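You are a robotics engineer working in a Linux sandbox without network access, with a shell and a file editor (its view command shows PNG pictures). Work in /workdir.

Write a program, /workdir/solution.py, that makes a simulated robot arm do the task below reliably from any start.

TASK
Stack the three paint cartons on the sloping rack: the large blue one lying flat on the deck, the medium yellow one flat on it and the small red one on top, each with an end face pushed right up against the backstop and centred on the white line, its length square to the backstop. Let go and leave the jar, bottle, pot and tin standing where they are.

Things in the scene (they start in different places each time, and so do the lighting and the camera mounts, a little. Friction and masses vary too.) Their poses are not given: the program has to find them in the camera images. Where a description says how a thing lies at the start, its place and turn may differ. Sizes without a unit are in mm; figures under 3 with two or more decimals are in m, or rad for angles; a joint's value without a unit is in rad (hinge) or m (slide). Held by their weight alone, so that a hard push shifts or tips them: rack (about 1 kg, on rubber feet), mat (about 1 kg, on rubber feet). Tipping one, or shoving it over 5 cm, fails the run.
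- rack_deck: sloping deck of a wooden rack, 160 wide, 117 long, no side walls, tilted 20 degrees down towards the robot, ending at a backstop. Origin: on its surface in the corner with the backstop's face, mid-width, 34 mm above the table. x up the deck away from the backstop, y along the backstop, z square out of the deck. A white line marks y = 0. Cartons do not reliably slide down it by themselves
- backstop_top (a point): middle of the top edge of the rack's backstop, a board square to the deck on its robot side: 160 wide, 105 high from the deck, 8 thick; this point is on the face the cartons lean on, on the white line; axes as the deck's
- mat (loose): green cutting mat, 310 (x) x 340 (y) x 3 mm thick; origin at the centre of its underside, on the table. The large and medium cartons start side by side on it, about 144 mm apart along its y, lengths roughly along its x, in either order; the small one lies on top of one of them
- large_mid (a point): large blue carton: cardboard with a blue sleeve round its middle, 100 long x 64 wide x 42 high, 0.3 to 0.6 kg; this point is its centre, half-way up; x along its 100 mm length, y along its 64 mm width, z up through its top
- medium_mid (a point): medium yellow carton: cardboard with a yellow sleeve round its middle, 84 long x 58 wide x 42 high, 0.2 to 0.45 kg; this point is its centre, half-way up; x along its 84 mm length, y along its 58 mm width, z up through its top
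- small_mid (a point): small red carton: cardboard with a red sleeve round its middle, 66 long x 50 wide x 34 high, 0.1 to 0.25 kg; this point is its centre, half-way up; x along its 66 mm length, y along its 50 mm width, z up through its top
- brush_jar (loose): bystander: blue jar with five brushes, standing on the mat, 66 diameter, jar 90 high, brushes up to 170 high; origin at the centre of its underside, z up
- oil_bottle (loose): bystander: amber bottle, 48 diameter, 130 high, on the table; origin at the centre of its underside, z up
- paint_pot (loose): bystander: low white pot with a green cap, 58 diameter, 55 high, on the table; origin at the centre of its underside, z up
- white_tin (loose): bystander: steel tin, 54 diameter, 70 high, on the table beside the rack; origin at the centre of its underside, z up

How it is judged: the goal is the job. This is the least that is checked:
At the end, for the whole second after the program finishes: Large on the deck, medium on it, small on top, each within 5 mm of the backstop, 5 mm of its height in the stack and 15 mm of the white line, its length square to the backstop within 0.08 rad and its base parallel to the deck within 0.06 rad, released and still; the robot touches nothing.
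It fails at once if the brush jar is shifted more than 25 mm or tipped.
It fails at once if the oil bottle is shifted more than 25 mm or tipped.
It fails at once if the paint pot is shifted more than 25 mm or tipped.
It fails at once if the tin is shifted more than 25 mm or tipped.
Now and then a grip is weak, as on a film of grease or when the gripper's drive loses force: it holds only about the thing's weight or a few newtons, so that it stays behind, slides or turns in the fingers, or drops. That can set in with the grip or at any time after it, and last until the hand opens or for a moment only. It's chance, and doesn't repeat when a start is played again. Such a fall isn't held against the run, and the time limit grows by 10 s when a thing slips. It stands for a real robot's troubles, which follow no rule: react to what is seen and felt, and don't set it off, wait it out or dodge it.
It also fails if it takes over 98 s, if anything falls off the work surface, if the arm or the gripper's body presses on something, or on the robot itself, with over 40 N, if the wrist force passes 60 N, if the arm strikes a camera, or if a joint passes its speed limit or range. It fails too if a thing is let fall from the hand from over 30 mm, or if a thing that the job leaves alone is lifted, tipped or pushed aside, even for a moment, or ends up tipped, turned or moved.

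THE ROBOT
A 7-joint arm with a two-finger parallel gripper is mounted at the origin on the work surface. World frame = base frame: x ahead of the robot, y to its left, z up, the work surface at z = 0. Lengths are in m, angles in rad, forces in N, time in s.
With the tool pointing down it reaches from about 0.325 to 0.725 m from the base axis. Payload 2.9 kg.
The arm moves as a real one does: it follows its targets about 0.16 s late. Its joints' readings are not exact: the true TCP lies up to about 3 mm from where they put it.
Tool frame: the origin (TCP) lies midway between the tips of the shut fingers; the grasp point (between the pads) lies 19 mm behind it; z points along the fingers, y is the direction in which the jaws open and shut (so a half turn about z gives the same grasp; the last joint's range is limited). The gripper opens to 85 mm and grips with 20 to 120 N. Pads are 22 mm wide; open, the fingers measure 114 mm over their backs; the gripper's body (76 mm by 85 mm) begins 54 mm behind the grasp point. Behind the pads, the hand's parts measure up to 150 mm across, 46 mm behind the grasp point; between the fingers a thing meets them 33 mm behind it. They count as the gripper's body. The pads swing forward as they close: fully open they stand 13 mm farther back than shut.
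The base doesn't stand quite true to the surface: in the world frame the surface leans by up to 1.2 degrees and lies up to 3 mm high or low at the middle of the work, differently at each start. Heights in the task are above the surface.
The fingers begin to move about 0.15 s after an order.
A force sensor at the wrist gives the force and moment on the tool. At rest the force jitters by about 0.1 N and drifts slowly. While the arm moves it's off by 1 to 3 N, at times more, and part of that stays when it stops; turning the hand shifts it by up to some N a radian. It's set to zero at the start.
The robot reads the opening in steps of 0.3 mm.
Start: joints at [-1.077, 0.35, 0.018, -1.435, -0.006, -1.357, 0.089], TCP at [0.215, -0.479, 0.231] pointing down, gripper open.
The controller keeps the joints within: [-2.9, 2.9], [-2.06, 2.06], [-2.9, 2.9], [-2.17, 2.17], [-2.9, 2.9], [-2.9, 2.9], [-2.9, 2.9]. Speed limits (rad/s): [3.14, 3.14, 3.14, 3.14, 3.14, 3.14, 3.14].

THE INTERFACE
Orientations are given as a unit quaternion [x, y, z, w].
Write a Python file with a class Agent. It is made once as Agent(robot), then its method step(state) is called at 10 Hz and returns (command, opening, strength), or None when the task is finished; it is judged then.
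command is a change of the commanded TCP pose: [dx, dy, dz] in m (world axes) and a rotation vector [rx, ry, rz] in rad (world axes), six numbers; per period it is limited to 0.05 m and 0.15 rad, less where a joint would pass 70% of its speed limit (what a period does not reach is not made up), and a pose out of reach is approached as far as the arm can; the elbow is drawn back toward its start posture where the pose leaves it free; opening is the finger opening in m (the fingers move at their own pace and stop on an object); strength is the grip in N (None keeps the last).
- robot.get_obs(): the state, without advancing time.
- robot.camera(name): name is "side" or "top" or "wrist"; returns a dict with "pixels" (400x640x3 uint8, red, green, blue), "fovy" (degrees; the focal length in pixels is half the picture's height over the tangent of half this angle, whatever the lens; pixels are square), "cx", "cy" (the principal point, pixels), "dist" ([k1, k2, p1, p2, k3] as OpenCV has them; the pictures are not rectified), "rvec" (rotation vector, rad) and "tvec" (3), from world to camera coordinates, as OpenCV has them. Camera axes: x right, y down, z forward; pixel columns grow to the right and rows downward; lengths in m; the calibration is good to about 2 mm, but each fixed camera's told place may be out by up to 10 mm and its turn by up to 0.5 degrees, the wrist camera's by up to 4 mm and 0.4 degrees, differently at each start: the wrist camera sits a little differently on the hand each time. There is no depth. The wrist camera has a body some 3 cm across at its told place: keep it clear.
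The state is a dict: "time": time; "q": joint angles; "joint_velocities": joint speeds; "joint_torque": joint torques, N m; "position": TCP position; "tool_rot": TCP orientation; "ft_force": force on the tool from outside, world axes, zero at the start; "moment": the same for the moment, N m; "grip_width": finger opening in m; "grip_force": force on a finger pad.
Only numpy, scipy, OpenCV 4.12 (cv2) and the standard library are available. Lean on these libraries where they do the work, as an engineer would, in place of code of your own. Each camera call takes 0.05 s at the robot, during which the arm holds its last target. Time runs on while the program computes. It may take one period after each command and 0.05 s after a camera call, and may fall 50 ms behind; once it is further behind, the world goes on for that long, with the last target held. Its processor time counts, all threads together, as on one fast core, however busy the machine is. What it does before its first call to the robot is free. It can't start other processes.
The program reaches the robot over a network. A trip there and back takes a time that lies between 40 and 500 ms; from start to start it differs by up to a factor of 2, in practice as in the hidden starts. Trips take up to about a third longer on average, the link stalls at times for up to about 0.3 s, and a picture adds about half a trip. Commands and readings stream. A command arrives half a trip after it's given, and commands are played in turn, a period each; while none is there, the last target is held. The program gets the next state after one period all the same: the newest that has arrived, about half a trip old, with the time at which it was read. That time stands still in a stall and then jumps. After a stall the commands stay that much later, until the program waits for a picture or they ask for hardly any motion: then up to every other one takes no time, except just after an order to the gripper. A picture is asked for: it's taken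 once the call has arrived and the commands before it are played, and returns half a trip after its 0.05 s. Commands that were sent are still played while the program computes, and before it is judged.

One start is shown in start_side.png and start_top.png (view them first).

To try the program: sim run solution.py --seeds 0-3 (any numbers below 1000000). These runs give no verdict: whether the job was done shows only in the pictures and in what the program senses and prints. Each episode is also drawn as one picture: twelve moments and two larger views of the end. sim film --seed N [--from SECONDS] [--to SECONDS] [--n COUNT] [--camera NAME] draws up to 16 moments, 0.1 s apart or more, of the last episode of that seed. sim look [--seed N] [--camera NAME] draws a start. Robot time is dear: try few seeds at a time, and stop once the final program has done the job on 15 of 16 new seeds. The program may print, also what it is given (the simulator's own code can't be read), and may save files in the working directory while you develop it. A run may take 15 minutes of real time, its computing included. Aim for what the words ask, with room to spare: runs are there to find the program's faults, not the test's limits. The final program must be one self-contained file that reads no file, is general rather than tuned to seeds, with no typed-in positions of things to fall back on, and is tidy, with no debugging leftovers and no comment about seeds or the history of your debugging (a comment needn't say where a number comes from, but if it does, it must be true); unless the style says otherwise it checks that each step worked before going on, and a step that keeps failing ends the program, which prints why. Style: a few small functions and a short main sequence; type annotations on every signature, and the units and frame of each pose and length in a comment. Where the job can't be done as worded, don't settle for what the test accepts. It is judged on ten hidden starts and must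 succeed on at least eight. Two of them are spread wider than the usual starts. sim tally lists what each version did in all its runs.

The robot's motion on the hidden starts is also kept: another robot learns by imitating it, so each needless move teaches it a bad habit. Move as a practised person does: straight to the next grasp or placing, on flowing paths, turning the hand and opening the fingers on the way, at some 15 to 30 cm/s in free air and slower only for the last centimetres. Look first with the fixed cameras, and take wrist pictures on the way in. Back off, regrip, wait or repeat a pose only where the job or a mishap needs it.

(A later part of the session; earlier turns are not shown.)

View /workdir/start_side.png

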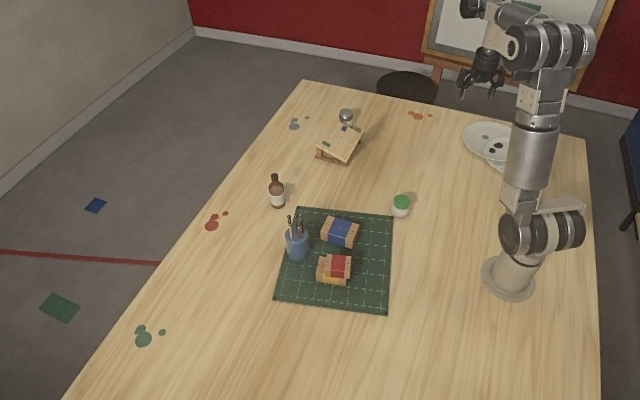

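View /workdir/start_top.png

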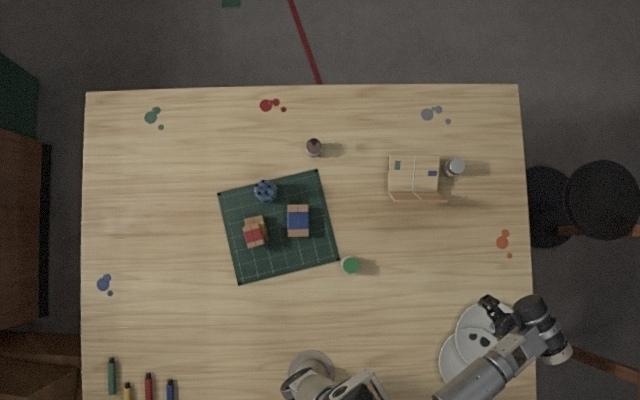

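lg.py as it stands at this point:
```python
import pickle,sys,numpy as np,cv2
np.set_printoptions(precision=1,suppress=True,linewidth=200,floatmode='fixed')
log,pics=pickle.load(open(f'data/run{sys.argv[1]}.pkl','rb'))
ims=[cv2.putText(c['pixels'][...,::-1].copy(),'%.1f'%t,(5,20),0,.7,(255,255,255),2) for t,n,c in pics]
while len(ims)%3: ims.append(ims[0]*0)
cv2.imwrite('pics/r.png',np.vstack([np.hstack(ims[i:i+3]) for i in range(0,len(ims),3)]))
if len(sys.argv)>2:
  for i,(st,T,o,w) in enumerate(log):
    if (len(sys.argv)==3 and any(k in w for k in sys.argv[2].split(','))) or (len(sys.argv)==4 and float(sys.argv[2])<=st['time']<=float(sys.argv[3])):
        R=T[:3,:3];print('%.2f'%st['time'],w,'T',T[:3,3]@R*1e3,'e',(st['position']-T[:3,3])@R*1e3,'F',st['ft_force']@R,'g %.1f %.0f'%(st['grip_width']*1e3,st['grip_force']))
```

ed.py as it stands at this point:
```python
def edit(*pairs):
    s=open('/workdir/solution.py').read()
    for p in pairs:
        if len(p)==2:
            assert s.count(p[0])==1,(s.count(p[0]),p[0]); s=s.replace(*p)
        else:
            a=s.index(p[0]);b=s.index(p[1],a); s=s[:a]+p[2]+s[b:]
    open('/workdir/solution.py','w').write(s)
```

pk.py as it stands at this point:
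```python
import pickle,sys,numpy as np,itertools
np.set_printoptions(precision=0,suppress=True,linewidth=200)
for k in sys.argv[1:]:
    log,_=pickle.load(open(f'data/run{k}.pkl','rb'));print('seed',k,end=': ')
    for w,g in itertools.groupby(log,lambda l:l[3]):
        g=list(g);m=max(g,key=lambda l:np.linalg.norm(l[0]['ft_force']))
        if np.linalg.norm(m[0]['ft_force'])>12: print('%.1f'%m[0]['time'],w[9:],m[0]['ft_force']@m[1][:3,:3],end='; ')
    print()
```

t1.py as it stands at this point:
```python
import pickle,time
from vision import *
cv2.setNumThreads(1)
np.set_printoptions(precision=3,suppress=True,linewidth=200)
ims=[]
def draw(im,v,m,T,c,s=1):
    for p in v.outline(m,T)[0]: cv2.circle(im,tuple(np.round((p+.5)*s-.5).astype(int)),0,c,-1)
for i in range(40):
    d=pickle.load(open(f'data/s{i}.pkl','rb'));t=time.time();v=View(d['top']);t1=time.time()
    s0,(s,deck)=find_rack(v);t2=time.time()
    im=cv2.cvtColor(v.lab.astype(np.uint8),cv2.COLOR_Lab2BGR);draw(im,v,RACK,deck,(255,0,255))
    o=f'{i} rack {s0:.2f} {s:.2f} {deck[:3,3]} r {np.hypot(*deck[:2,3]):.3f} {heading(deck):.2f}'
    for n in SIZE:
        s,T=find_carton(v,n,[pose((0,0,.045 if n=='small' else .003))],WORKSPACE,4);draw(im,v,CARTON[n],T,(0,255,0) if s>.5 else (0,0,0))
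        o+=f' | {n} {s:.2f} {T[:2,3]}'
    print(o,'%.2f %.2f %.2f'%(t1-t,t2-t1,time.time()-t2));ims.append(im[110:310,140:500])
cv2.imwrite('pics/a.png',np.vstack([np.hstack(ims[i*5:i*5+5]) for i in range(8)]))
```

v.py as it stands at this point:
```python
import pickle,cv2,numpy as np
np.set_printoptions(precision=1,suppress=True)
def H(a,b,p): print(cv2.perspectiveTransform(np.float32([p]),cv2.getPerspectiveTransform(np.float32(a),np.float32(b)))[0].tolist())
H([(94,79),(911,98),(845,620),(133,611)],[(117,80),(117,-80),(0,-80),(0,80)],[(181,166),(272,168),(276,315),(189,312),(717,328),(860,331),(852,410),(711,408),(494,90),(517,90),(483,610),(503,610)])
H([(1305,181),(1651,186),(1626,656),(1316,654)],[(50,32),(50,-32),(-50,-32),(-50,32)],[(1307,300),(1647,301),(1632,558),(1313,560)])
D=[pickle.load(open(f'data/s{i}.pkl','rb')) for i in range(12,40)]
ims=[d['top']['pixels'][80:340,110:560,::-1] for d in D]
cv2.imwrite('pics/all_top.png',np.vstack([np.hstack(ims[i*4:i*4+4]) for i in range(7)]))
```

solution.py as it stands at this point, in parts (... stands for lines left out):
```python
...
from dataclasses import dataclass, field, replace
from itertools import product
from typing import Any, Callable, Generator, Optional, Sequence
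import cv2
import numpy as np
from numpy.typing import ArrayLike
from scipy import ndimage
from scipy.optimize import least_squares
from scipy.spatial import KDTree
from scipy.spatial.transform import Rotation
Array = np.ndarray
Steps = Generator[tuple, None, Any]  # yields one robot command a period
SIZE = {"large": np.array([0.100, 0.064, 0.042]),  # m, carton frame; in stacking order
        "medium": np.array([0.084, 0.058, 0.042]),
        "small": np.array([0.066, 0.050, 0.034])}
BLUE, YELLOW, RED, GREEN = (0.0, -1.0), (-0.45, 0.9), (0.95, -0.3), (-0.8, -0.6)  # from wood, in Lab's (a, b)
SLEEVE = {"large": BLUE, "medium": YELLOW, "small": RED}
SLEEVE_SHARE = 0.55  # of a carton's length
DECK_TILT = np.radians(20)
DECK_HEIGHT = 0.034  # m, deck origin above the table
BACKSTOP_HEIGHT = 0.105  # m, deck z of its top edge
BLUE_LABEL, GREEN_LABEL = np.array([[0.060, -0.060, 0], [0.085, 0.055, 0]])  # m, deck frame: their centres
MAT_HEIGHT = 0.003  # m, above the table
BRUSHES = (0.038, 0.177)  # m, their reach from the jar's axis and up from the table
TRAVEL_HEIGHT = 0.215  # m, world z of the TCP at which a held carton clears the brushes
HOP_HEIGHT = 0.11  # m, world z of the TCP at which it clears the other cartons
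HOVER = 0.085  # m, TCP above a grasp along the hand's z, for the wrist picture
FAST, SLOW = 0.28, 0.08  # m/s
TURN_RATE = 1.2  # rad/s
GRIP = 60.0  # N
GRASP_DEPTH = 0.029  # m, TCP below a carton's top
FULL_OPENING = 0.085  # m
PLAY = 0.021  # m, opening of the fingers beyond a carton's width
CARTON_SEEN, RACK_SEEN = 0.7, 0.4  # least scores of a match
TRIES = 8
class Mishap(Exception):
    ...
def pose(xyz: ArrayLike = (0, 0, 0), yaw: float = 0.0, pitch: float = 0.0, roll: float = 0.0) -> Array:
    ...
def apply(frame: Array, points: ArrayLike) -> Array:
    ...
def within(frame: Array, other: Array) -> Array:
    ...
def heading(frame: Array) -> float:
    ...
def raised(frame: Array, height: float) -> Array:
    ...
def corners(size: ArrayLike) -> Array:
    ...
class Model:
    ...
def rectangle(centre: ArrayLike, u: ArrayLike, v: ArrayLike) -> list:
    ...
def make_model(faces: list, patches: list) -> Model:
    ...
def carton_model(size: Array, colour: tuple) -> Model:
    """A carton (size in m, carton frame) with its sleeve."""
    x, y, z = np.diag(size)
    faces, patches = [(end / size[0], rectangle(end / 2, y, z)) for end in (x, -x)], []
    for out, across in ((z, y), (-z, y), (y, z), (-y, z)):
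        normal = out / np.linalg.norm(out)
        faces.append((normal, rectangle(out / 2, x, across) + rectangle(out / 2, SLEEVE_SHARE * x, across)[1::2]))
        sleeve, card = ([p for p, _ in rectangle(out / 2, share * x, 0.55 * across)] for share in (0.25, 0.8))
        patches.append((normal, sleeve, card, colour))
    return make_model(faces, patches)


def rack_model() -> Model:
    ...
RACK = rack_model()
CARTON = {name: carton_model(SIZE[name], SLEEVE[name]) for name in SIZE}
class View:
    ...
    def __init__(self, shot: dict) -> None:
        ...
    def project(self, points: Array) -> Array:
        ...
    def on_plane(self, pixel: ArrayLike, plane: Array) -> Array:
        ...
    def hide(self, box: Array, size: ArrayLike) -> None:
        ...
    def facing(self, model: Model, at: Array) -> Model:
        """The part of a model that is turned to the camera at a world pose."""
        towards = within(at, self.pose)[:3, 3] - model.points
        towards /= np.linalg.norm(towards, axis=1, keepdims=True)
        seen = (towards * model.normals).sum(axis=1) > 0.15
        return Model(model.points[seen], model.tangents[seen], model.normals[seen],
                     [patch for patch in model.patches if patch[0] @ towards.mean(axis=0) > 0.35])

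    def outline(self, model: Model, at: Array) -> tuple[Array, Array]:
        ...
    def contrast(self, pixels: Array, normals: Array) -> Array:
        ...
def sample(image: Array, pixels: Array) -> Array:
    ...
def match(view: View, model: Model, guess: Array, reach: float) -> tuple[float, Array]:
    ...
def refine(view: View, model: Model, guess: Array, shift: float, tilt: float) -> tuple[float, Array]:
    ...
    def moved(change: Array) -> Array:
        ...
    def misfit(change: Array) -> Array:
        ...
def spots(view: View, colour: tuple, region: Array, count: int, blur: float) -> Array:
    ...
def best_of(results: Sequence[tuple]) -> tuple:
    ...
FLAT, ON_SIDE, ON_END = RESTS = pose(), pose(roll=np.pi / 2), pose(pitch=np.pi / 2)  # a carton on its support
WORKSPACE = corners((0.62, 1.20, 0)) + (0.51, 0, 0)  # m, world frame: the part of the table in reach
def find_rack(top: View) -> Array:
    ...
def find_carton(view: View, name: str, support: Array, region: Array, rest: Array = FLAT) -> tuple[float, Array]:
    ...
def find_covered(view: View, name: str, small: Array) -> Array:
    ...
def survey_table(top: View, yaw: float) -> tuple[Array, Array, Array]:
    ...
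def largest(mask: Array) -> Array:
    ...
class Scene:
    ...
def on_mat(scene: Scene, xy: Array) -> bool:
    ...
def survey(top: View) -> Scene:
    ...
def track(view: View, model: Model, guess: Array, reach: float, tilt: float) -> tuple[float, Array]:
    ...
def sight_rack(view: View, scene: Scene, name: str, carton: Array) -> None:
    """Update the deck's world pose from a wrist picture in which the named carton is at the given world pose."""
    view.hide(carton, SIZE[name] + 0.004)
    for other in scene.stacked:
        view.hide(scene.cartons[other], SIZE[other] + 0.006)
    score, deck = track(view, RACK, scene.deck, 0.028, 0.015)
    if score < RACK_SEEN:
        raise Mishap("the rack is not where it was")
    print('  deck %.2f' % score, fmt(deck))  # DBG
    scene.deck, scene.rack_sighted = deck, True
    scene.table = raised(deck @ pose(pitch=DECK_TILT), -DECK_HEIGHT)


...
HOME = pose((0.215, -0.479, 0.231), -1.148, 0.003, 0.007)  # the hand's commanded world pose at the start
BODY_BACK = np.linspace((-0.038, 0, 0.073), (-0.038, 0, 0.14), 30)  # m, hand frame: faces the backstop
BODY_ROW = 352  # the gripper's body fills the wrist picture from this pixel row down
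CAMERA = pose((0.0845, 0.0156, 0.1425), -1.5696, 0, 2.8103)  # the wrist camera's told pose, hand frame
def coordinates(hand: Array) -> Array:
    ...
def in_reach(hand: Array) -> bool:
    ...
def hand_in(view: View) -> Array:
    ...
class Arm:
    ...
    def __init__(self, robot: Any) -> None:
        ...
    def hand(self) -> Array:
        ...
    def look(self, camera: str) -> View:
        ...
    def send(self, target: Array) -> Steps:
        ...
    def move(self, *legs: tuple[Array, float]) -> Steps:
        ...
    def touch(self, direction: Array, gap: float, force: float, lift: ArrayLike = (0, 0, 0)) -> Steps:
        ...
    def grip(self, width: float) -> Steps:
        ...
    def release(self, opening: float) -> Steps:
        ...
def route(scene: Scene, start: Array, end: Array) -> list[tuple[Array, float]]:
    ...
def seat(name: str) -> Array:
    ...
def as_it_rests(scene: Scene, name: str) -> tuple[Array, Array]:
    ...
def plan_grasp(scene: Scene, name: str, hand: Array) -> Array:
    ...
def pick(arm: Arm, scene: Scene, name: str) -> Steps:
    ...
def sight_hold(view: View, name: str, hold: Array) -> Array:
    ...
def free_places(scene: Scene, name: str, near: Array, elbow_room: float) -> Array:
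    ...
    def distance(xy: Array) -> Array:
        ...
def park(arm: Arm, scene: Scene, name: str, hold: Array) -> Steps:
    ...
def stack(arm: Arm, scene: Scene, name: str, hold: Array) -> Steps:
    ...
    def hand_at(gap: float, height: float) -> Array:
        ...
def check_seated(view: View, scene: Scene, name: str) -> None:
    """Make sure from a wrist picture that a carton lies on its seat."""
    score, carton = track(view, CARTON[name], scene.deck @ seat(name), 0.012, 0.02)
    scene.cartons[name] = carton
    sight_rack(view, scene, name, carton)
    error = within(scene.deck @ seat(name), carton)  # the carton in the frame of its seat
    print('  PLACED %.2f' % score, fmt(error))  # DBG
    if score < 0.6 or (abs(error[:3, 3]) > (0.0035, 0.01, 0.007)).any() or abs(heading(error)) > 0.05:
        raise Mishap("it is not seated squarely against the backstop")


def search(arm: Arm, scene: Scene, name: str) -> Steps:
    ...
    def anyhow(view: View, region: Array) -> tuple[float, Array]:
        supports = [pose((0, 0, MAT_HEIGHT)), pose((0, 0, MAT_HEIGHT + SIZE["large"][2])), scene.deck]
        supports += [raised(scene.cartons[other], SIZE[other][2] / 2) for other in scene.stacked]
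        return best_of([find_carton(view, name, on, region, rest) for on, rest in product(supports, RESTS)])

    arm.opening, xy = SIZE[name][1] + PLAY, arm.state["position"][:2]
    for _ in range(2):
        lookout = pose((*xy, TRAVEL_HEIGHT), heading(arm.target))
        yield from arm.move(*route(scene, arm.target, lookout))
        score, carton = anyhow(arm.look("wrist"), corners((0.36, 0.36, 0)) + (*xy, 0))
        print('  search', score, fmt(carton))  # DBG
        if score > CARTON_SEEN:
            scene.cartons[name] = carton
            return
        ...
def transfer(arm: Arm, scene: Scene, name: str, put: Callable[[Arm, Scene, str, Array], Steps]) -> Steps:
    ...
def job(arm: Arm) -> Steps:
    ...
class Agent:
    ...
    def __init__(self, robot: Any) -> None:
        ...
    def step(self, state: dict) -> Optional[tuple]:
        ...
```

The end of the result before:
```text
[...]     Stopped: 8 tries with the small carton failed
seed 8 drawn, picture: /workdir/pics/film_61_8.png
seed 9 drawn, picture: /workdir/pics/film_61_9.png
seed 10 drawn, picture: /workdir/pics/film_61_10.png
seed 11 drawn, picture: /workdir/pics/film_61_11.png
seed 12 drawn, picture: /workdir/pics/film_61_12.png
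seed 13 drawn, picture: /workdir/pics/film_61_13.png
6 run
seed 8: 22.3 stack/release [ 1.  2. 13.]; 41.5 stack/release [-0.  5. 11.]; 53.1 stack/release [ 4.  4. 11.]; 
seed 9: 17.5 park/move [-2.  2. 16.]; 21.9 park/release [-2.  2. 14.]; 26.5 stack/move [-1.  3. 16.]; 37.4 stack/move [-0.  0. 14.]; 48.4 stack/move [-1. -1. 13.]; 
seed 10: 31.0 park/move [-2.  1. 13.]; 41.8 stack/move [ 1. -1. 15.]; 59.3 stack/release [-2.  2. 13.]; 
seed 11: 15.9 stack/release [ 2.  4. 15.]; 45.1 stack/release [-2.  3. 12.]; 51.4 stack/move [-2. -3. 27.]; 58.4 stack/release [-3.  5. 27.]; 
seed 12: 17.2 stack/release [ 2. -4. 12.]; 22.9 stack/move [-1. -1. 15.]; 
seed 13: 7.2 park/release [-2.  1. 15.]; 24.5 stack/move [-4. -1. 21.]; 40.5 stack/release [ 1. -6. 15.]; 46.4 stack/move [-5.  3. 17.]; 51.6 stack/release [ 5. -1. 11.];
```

```bash
cd /workdir; cat > t6.py <<'E'
import pickle,time,sys
exec(open('solution.py').read()+open('tail.py').read())
ims=[]
for k,t in ((9,53.9),(13,52.6),(11,59.2),(11,4.1)):
    log,pics=pickle.load(open(f'data/run{k}.pkl','rb'))
    tt,n,c=min(pics,key=lambda p:abs(p[0]-t));v=View(c);deck=find_rack(View(pics[0][2]))
    im=cv2.resize(cv2.undistort(c['pixels'],v.lens,c['dist'])[100:330,210:450,::-1],None,fx=4,fy=4,interpolation=cv2.INTER_CUBIC)
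    if t>5:
        s,deck=track(v,RACK,deck,.028,.015);s,C=track(v,CARTON['small'],deck@seat('small'),.012,.02)
        for n in SIZE:v.hide(deck@seat(n),SIZE[n]+.005)
        s2,deck=track(v,RACK,deck,.028,.015);print(s,s2,fmt(deck),fmt(within(deck@seat('small'),C)));L=[(RACK,deck),(CARTON['small'],C)]
    else:
        g=survey(View(pics[0][2])).cartons['large'];s,C=find_carton(v,'large',raised(g,-.021),apply(g,corners(.07)));L=[(CARTON['large'],C)]
    for m,T in L:
        for p in v.outline(v.facing(m,T),T)[0]: cv2.circle(im,tuple(np.round((p-(210,100)+.5)*4-.5).astype(int)),1,(0,255,0) if m is RACK else (255,0,0),-1)
    ims.append(im)
cv2.imwrite('pics/a.png',np.vstack([np.hstack(ims[:2]),np.hstack(ims[2:])]))
E
python3 t6.py; python3 lg.py 13 50 52; python3 lg.py 9 51.2 53.2; grep 'seed\|deck' o.txt | grep -A8 'seed 9:\|seed 13:'
```

View /workdir/pics/a.png

```text
0.7633043527603149 0.6521722078323364 [531.  171.6  28.7   9.2 -20.3  -0.4] [ 2.3  1.1  2.1  0.  -0.1  0.7]
0.668637216091156 0.5788868069648743 [522.3 299.9  32.   -8.9 -21.1  -0.1] [ 2.6 -2.5  1.7 -0.2  0.8  0.2]
0.7959898114204407 0.7542498111724854 [ 426.6 -320.3   27.4  -16.7  -21.4   -0.2] [ 2.2  1.1  2.8 -0.3  1.4  0.6]
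50.02 transfer/stack/move T [487.4 380.5 -56.7] e [5.3 0.3 9.9] F [-0.3 -0.0 -3.1] g 48.7 62
50.11 transfer/stack/touch T [486.2 380.5 -56.6] e [4.4 0.3 5.6] F [-0.7  0.4 -2.3] g 48.7 62
50.23 transfer/stack/touch T [485.0 380.5 -56.6] e [3.9 0.4 2.1] F [-1.0  0.1 -2.3] g 48.7 62
50.33 transfer/stack/touch T [483.8 380.5 -56.6] e [4.8 0.3 0.9] F [-0.7 -0.1 -2.2] g 48.7 62
50.42 transfer/stack/touch T [482.6 380.5 -56.6] e [5.6 0.1 0.6] F [-1.0 -0.2 -2.0] g 48.7 62
50.52 transfer/stack/touch T [481.5 380.5 -56.6] e [5.7 0.2 0.4] F [-0.5 -0.4 -2.1] g 48.7 62
50.62 transfer/stack/touch T [480.9 380.5 -56.6] e [5.1 0.3 0.3] F [ 0.6  0.1 -2.8] g 48.7 62
50.73 transfer/stack/touch T [480.4 380.5 -56.5] e [5.6 0.1 0.3] F [ 1.9  0.7 -1.3] g 48.7 62
50.82 transfer/stack/touch T [479.9 380.5 -56.5] e [ 6.0 -0.1  0.1] F [ 3.2  1.5 -1.5] g 48.7 62
50.92 transfer/stack/touch T [479.4 380.5 -56.5] e [ 6.3 -1.6 -0.3] F [ 3.1  1.6 -1.9] g 48.7 62
51.02 transfer/stack/touch T [484.0 380.5 -56.6] e [ 0.3 -1.8 -0.1] F [ 3.0  0.1 -0.7] g 48.7 62
51.12 transfer/stack/touch T [483.9 380.5 -57.8] e [-1.1 -1.8  1.1] F [ 3.8 -0.2 -0.8] g 48.7 62
51.23 transfer/stack/touch T [483.9 380.5 -59.0] e [-2.9 -1.8  2.3] F [ 2.9 -0.2 -0.5] g 48.7 62
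51.33 transfer/stack/touch T [483.9 380.5 -60.2] e [-3.2 -1.7  2.8] F [ 3.6 -0.4  3.7] g 48.7 63
51.41 transfer/stack/touch T [483.9 380.5 -58.0] e [-1.8 -1.7  0.3] F [ 4.2 -0.4  4.5] g 48.7 63
51.52 transfer/stack/release T [483.9 380.5 -58.0] e [-0.9 -1.6 -0.1] F [ 4.0 -1.0  9.5] g 48.7 64
51.62 transfer/stack/release T [483.9 380.5 -58.0] e [-0.0 -1.6 -0.3] F [ 4.6 -1.4 11.3] g 48.7 64
51.73 transfer/stack/release T [483.9 380.5 -58.0] e [-0.2 -1.6 -0.2] F [ 4.0 -1.2  8.7] g 48.7 64
51.82 transfer/stack/release T [483.9 380.5 -58.0] e [-0.9 -1.7 -0.3] F [0.7 0.8 0.7] g 51.4 0
51.92 transfer/stack/move T [484.4 380.5 -52.4] e [-4.0 -0.2 -6.5] F [ 0.3 -0.1 -0.3] g 66.5 0
51.26 transfer/stack/move T [567.0  87.5 -74.5] e [ 5.3 -0.4  9.6] F [-1.0  0.1 -1.7] g 48.7 62
51.35 transfer/stack/touch T [565.8  87.5 -74.4] e [ 4.4 -0.3  5.1] F [-1.1 -0.1 -1.0] g 48.7 62
51.46 transfer/stack/touch T [564.6  87.5 -74.4] e [ 4.2 -0.2  2.1] F [-1.1  0.1 -1.2] g 48.7 62
51.56 transfer/stack/touch T [563.4  87.5 -74.4] e [ 4.6 -0.0  0.9] F [-1.1  0.0 -1.2] g 48.7 62
51.66 transfer/stack/touch T [562.2  87.5 -74.4] e [4.9 0.1 0.4] F [-1.0 -0.2 -1.0] g 48.7 62
51.76 transfer/stack/touch T [561.1  87.5 -74.4] e [4.7 0.2 0.1] F [-1.1 -0.0 -1.1] g 48.7 62
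51.86 transfer/stack/touch T [560.5  87.5 -74.4] e [ 4.1  0.1 -0.2] F [-0.4 -0.2 -1.1] g 48.7 62
51.96 transfer/stack/touch T [564.2  87.5 -74.4] e [ 0.3  0.1 -0.3] F [ 1.8  0.1 -0.1] g 48.7 62
52.06 transfer/stack/touch T [564.2  87.5 -75.6] e [0.3 0.1 0.7] F [3.1 0.5 0.2] g 48.7 62
52.16 transfer/stack/touch T [564.2  87.5 -76.8] e [-0.4  0.1  1.9] F [ 3.0 -0.0 -0.1] g 48.7 62
52.26 transfer/stack/touch T [564.2  87.5 -78.0] e [-0.8  0.1  3.2] F [ 3.6  0.7 -0.5] g 48.7 62
52.35 transfer/stack/touch T [564.2  87.5 -79.2] e [-1.3  0.2  4.2] F [2.9 0.1 0.6] g 48.7 62
52.46 transfer/stack/touch T [564.2  87.5 -79.8] e [-0.1  0.1  4.2] F [3.7 0.5 0.4] g 48.7 62
52.56 transfer/stack/touch T [564.2  87.5 -80.3] e [-0.2 -0.2  3.4] F [3.5 0.4 0.2] g 48.7 62
52.65 transfer/stack/touch T [564.2  87.5 -80.8] e [-0.6 -0.4  2.7] F [3.5 0.3 0.5] g 48.7 62
52.76 transfer/stack/touch T [564.2  87.5 -79.0] e [ 0.2 -0.5  0.3] F [2.8 0.3 6.2] g 48.7 63
52.84 transfer/stack/release T [564.2  87.5 -79.0] e [ 0.2 -0.4  0.2] F [2.7 0.1 9.5] g 48.7 63
52.96 transfer/stack/release T [564.2  87.5 -79.0] e [ 0.2 -0.4  0.1] F [ 2.7 -0.1 10.0] g 48.7 63
53.06 transfer/stack/release T [564.2  87.5 -79.0] e [ 0.2 -0.4  0.2] F [ 2.9 -0.3  6.9] g 48.7 63
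53.16 transfer/stack/release T [564.2  87.5 -79.0] e [-1.4 -0.6 -0.2] F [-5.1 -1.5  1.7] g 53.5 0
seed 9: ran (55.53 s, 4.21 s of it while the program computed)
      deck 0.68 [532.4 174.4  30.5   9.  -20.6  -0.3]
      deck 0.68 [530.8 171.6  29.2   9.2 -20.7  -0.2]
      deck 0.67 [531.  171.6  28.9   9.3 -20.8  -0.4]
      deck 0.65 [531.3 171.6  28.    9.3 -20.8  -0.8]
seed 10: ran (61.78 s, 2.25 s of it while the program computed)
      deck 0.82 [ 540.5 -246.5   27.   -12.8  -19.1    0.9]
      deck 0.80 [ 542.3 -247.3   29.4  -12.6  -19.2    0.5]
      deck 0.78 [ 542.3 -247.5   28.9  -12.6  -19.4    0.6]
--
seed 13: ran (88.32 s, 17.41 s of it while the program computed)
      deck 0.65 [523.9 301.8  33.9  -9.2 -20.7   0.5]
      deck 0.65 [522.  299.9  32.7  -8.9 -20.6   0.1]
      deck 0.65 [522.1 299.9  32.7  -8.9 -21.4   0.5]
      deck 0.58 [522.3 299.9  32.   -8.9 -21.5  -0.2]
      deck 0.58 [522.6 299.8  31.4  -8.7 -21.9  -0.6]
seed 8 drawn, picture: /workdir/pics/film_61_8.png
seed 9 drawn, picture: /workdir/pics/film_61_9.png
seed 10 drawn, picture: /workdir/pics/film_61_10.png
```

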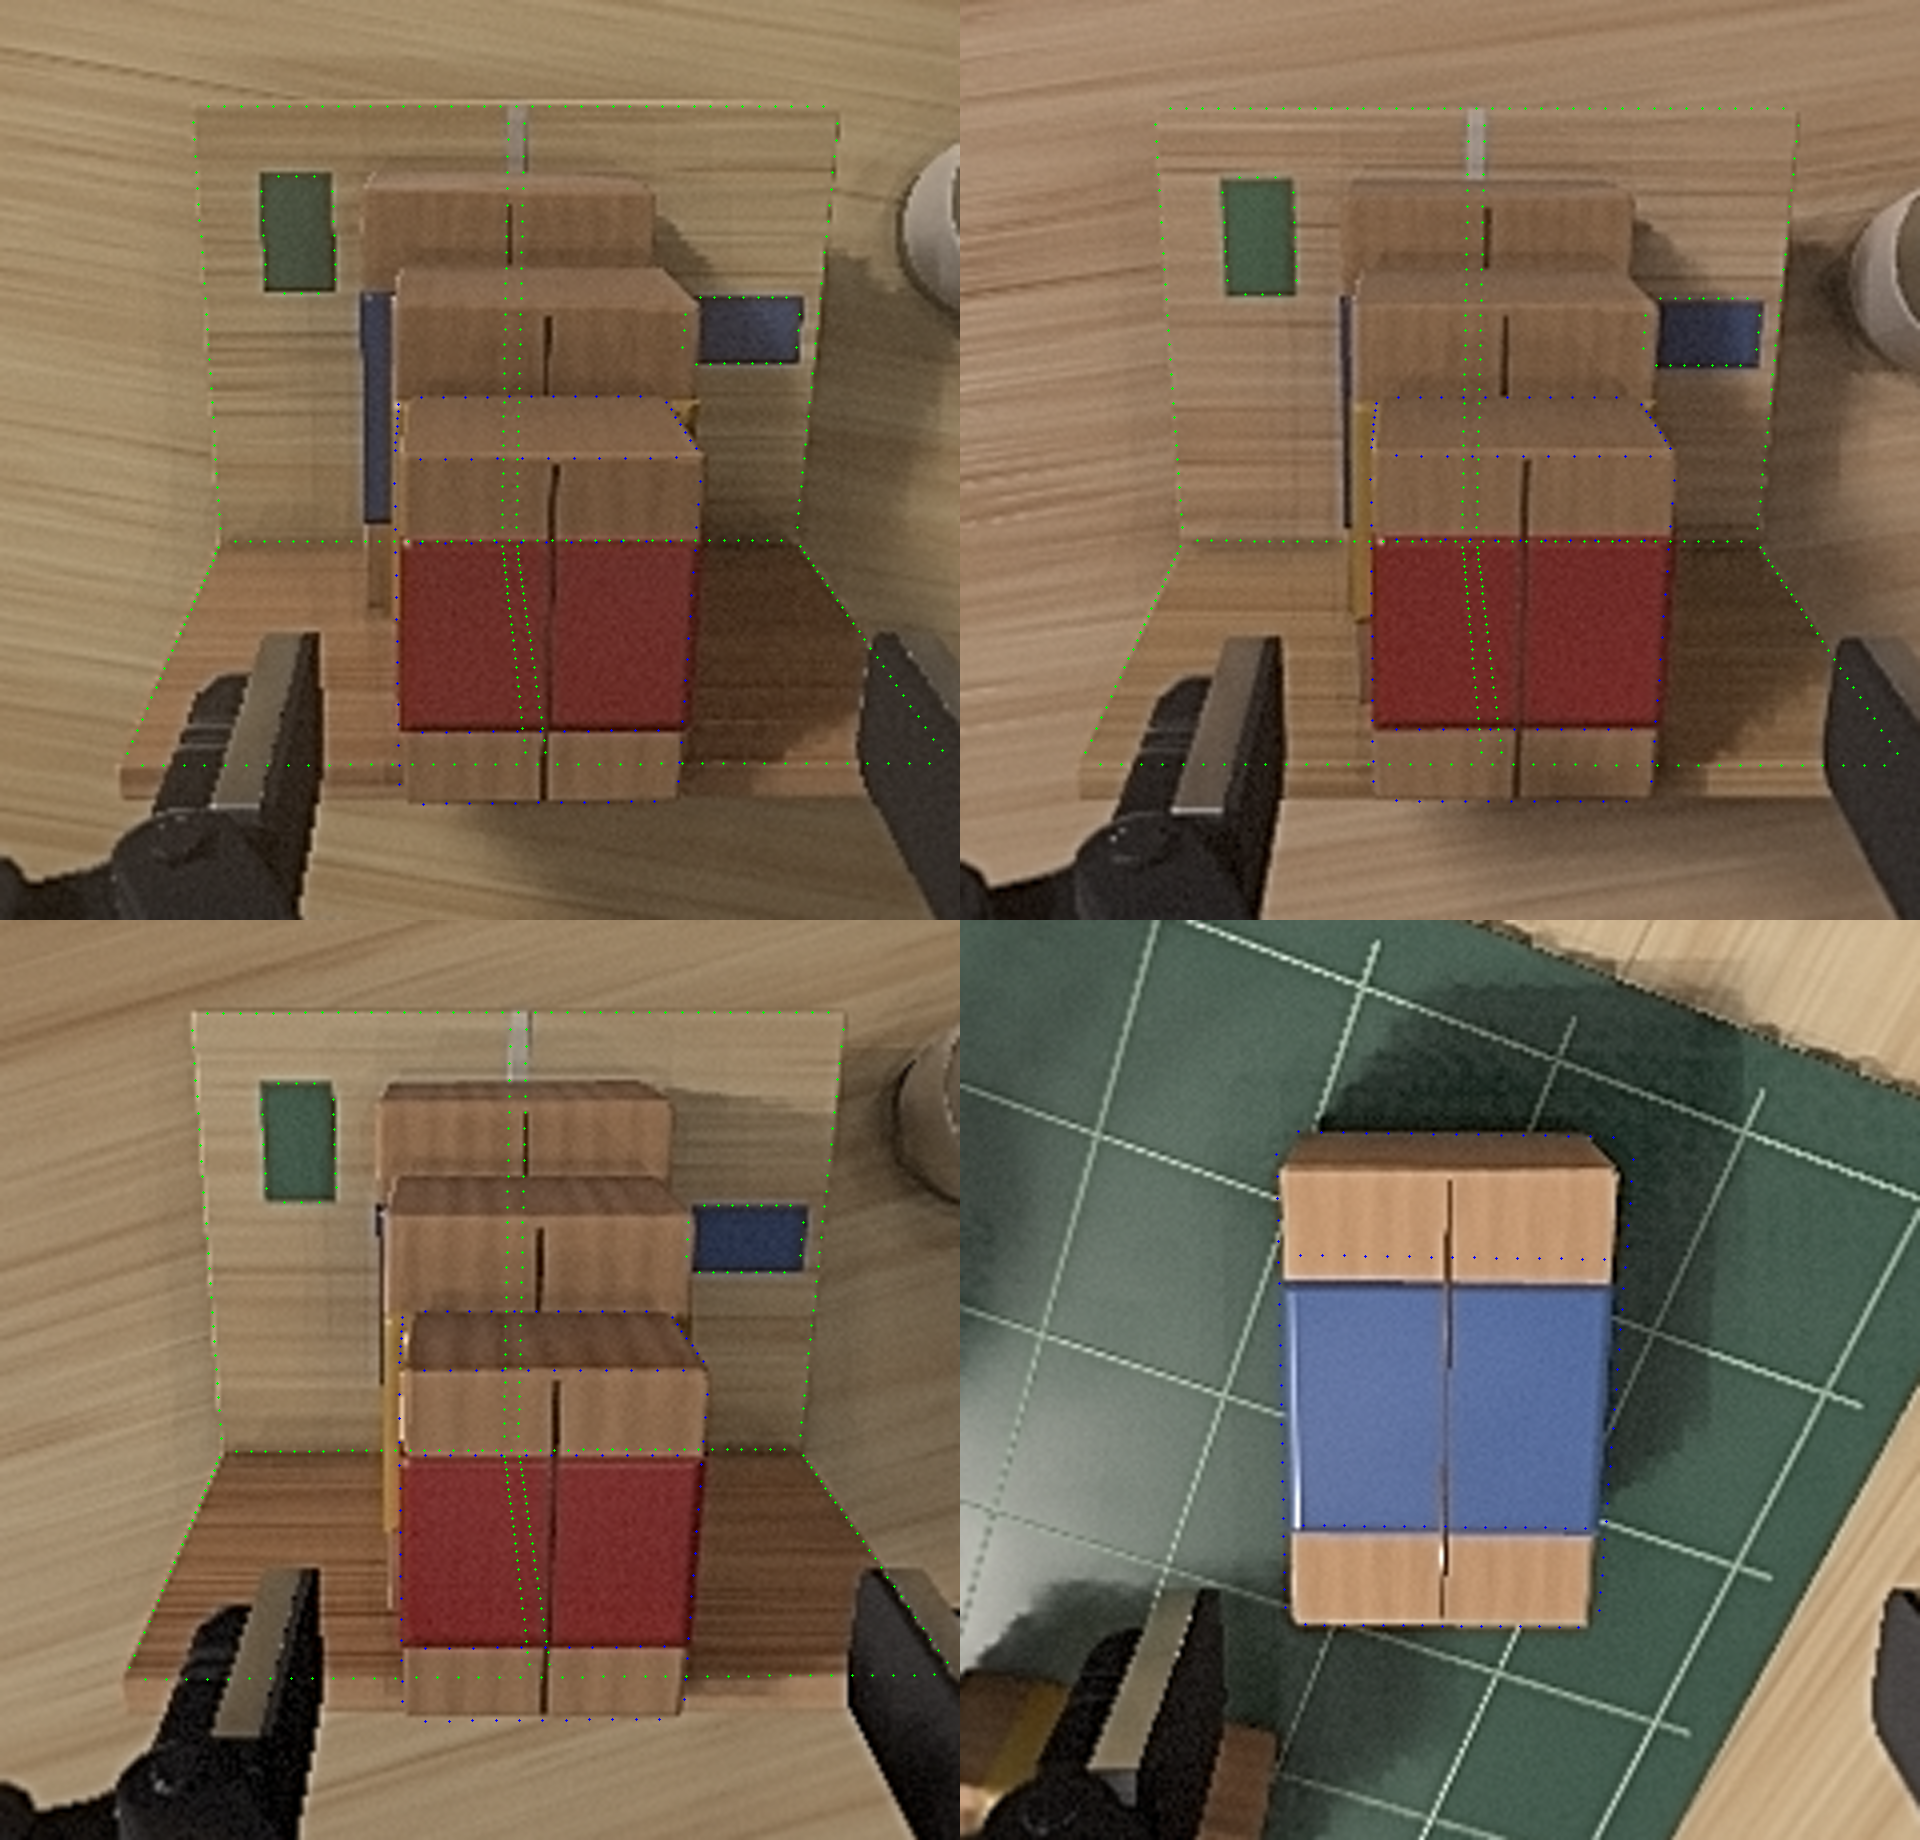

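```bash
cd /workdir; cat > t7.py <<'E'
import pickle,time,sys
exec(open('solution.py').read().replace("print(","(")+open('tail.py').read())
cv2.setNumThreads(1)
def one(k):
    log,pics=pickle.load(open(f'data/run{k}.pkl','rb'));out=[];sc=survey(View(pics[0][2]));se=[];pl=[]
    for tt,n,c in pics[1:]:
        if n!='wrist':continue
        class R: camera=lambda s,n:c
        i=max(i for i in range(len(log)) if log[i][0]['time']==tt);arm=Arm(R());arm.state=log[i][0];v=arm.look(n);w=log[i-2][3]
        name=min(SIZE,key=lambda n:abs(SIZE[n][1]+PLAY-log[i-2][2]))
        if 'pick' in w and log[i-2][2]>.07:
            g=raised(log[i-2][1],-HOVER)
            if g[2,3]>.08: continue
            r=[find_carton(v,name,pose((0,0,g[2,3]+.029-SIZE[name][2]+dz)),apply(g,corners(.08))) for dz in (-.008,-.004,0,.004,.008)]
            s,b=best_of(r);out+=[(k,tt,s,a,np.linalg.norm(c[:3,3]-b[:3,3])*1e3) for a,c in r]
        elif 'search' in w:
            sup=[pose((0,0,.003)),pose((0,0,.045)),sc.deck]+[raised(sc.cartons[o],.021) for o in sc.stacked]
            if len(se)<2: se.append(np.sort([find_carton(v,name,o,corners((.36,.36,0))+(*log[i-2][1][:2,3],0),r)[0] for o in sup for r in RESTS])[-3:]*100)
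        elif 'stack' in w and arm.state['grip_force']<5:
            sc.stacked=list(SIZE)[:list(SIZE).index(name)]
            if not sc.rack_sighted: sight_rack(arm.look(n),sc,name,sc.deck@seat(name))
            try: check_seated(v,sc,name)
            except Mishap as e: pl.append('FAIL')
            pl.append(fmt(within(sc.deck@seat(name),sc.cartons[name]))[[0,2]])
    return out,se,pl
from multiprocessing import Pool
res=Pool(4).map(one,range(4,14));o=np.array(sum([r[0] for r in res],[]))
print(len(o),'min best',o[:,2].min(),'err>3',[(int(k),round(t),round(s,2),round(a,2),round(e,1)) for k,t,s,a,e in o.tolist() if e>3])
for r in res:print(*r[2],'|',*r[1])
o=[]
for i in range(40):
    v=View(pickle.load(open(f'data/s{i}.pkl','rb'))['top'])
    s=[find_carton(v,n,pose((0,0,.045 if n=='small' else .003)),WORKSPACE)[0] for n in SIZE];o.append([min(s[:2]),max(s[:2]),s[2],abs(s[0]-s[1])])
print(np.min(o,0)*100,np.max(o,0)*100)
E
export OMP_NUM_THREADS=1; python3 t7.py | head -1
python3 - <<'E'
from ed import edit
edit(("        faces.append((normal, rectangle(out / 2, x, across) + rectangle(out / 2, SLEEVE_SHARE * x, across)[1::2]))\n",
"        band = rectangle(out / 2, SLEEVE_SHARE * x, across)\n        faces.append((normal, rectangle(out / 2, x, across) + band + band[1::2]))  # the sleeve's edges count double\n"),
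(".sum(axis=1) > 0.15",".sum(axis=1) > 0.1"),
("0.028, 0.015)","0.028, 0.002 if scene.stacked else 0.015)"),
("    scene.cartons[name] = carton\n    sight_rack(view, scene, name, carton)\n","    print('  PLACED",'''    sight_rack(view, scene, name, carton)
    place = scene.deck @ seat(name)
    error = within(place, carton)  # the carton in the frame of its seat
    error[:2, 3] = view.on_plane(view.project(carton[:3, 3]), place)[:2]  # its bearing is surer than its distance
    scene.cartons[name] = place @ error
'''),
("score < 0.6 or (abs(error[:3, 3]) > (0.0035, 0.01, 0.007))","score < 0.5 or (abs(error[:3, 3]) > (0.004, 0.011, 0.008))"))
E
python3 t7.py
```

```text
255 min best 0.740120530128479 err>3 [(4, 4, 0.81, 0.76, 4.7), (4, 4, 0.81, 0.71, 13.4), (4, 22, 0.84, 0.8, 6.1), (4, 34, 0.86, 0.8, 3.8), (5, 3, 0.87, 0.71, 10.7), (5, 20, 0.8, 0.79, 4.7), (5, 32, 0.88, 0.75, 9.7), (5, 32, 0.88, 0.72, 13.6), (5, 43, 0.82, 0.78, 5.2), (6, 38, 0.82, 0.8, 4.9), (6, 38, 0.82, 0.8, 5.8), (6, 38, 0.82, 0.72, 12.2), (7, 3, 0.86, 0.86, 3.4), (7, 12, 0.88, 0.83, 5.5), (7, 12, 0.88, 0.63, 15.3), (7, 25, 0.85, 0.67, 14.7), (7, 36, 0.79, 0.79, 3.0), (7, 36, 0.79, 0.76, 5.7), (8, 4, 0.87, 0.85, 3.7), (8, 26, 0.87, 0.83, 4.0), (8, 34, 0.77, 0.75, 4.3), (9, 15, 0.85, 0.83, 3.5), (9, 15, 0.85, 0.79, 6.6), (9, 35, 0.74, 0.7, 3.5), (10, 4, 0.88, 0.8, 5.0), (10, 4, 0.88, 0.83, 4.8), (11, 4, 0.9, 0.69, 14.6), (11, 4, 0.9, 0.69, 18.7), (11, 4, 0.9, 0.64, 21.6), (11, 7, 0.91, 0.7, 13.3), (11, 21, 0.82, 0.77, 4.6), (11, 21, 0.82, 0.64, 19.3), (11, 21, 0.82, 0.64, 21.0), (11, 37, 0.77, 0.7, 5.5), (11, 50, 0.81, 0.8, 3.1), (11, 50, 0.81, 0.8, 3.5), (12, 3, 0.83, 0.73, 7.4), (12, 21, 0.88, 0.8, 3.4), (13, 3, 0.89, 0.82, 7.2), (13, 22, 0.83, 0.8, 5.5), (13, 22, 0.83, 0.71, 10.2)]
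255 min best 0.7551239728927612 err>3 [(4, 4, 0.81, 0.73, 8.0), (4, 4, 0.81, 0.72, 8.5), (4, 16, 0.83, 0.8, 3.1), (4, 22, 0.85, 0.83, 3.7), (5, 3, 0.88, 0.86, 4.1), (5, 20, 0.81, 0.8, 3.2), (5, 32, 0.87, 0.63, 25.4), (6, 25, 0.84, 0.77, 3.7), (6, 38, 0.84, 0.82, 4.2), (6, 38, 0.84, 0.81, 6.5), (6, 38, 0.84, 0.76, 11.7), (7, 12, 0.87, 0.69, 11.5), (7, 25, 0.86, 0.79, 5.9), (7, 36, 0.81, 0.79, 3.4), (7, 36, 0.81, 0.79, 4.9), (7, 36, 0.81, 0.77, 9.3), (8, 13, 0.88, 0.82, 7.1), (8, 26, 0.87, 0.83, 4.6), (8, 34, 0.79, 0.78, 3.4), (9, 15, 0.82, 0.8, 5.7), (9, 35, 0.78, 0.73, 3.4), (10, 4, 0.87, 0.78, 7.1), (11, 4, 0.9, 0.73, 10.5), (11, 4, 0.9, 0.63, 17.0), (11, 4, 0.9, 0.59, 23.1), (11, 7, 0.9, 0.82, 3.9), (11, 21, 0.83, 0.8, 4.4), (11, 21, 0.83, 0.76, 8.2), (11, 21, 0.83, 0.63, 18.1), (11, 37, 0.79, 0.75, 4.8), (11, 50, 0.83, 0.82, 3.3), (13, 3, 0.89, 0.82, 7.4), (13, 22, 0.83, 0.81, 3.2), (13, 22, 0.83, 0.59, 18.7)]
[-0.   1.5] [ 0.6 -0.5] [0.2 0.6] | [69.3 74.5 88. ] [70.8 74.2 86.2]
[ 0.7 -1.5] [ 0.9 -1.9] [0.3 0.2] | [59.9 63.9 75.8] [64.9 65.4 81.4]
[0.2 1.2] [0.6 1.4] FAIL [4.4 0.2] [1.  1.3] | [61.3 65.8 79.8]
[0.  1.4] [ 0.3 -1.2] [0.1 0.3] | [64.8 65.  81.8]
[-0.2  3.4] [ 1.2 -0.3] [0.3 1.9] | [58.4 66.1 84. ]
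[1.4 0.4] [ 1.3 -0.8] [1.2 1.5] | [63.7 66.1 71.7] [61.7 64.5 75.6]
[0.3 1.3] [ 0.3 -0.6] [0.2 0.8] | [74.  75.  85.9] [64.6 65.9 84.7]
[0.1 3.2] [ 1.2 -0.9] [0.6 1.8] | [67.  71.8 89.7] [67.2 71.4 82.9]
[0.3 1. ] [ 1.4 -1.9] [0.9 0. ] | [74.  77.5 83.7]
[-0.1  3.1] [ 2.4 -0.9] [1.4 2. ] [1.3 3.2] | [53.2 55.5 70.2] [60.9 65.1 76.7]
[55.6 76.8 73.7 13.6] [69.4 85.9 85.1 27.1]
```

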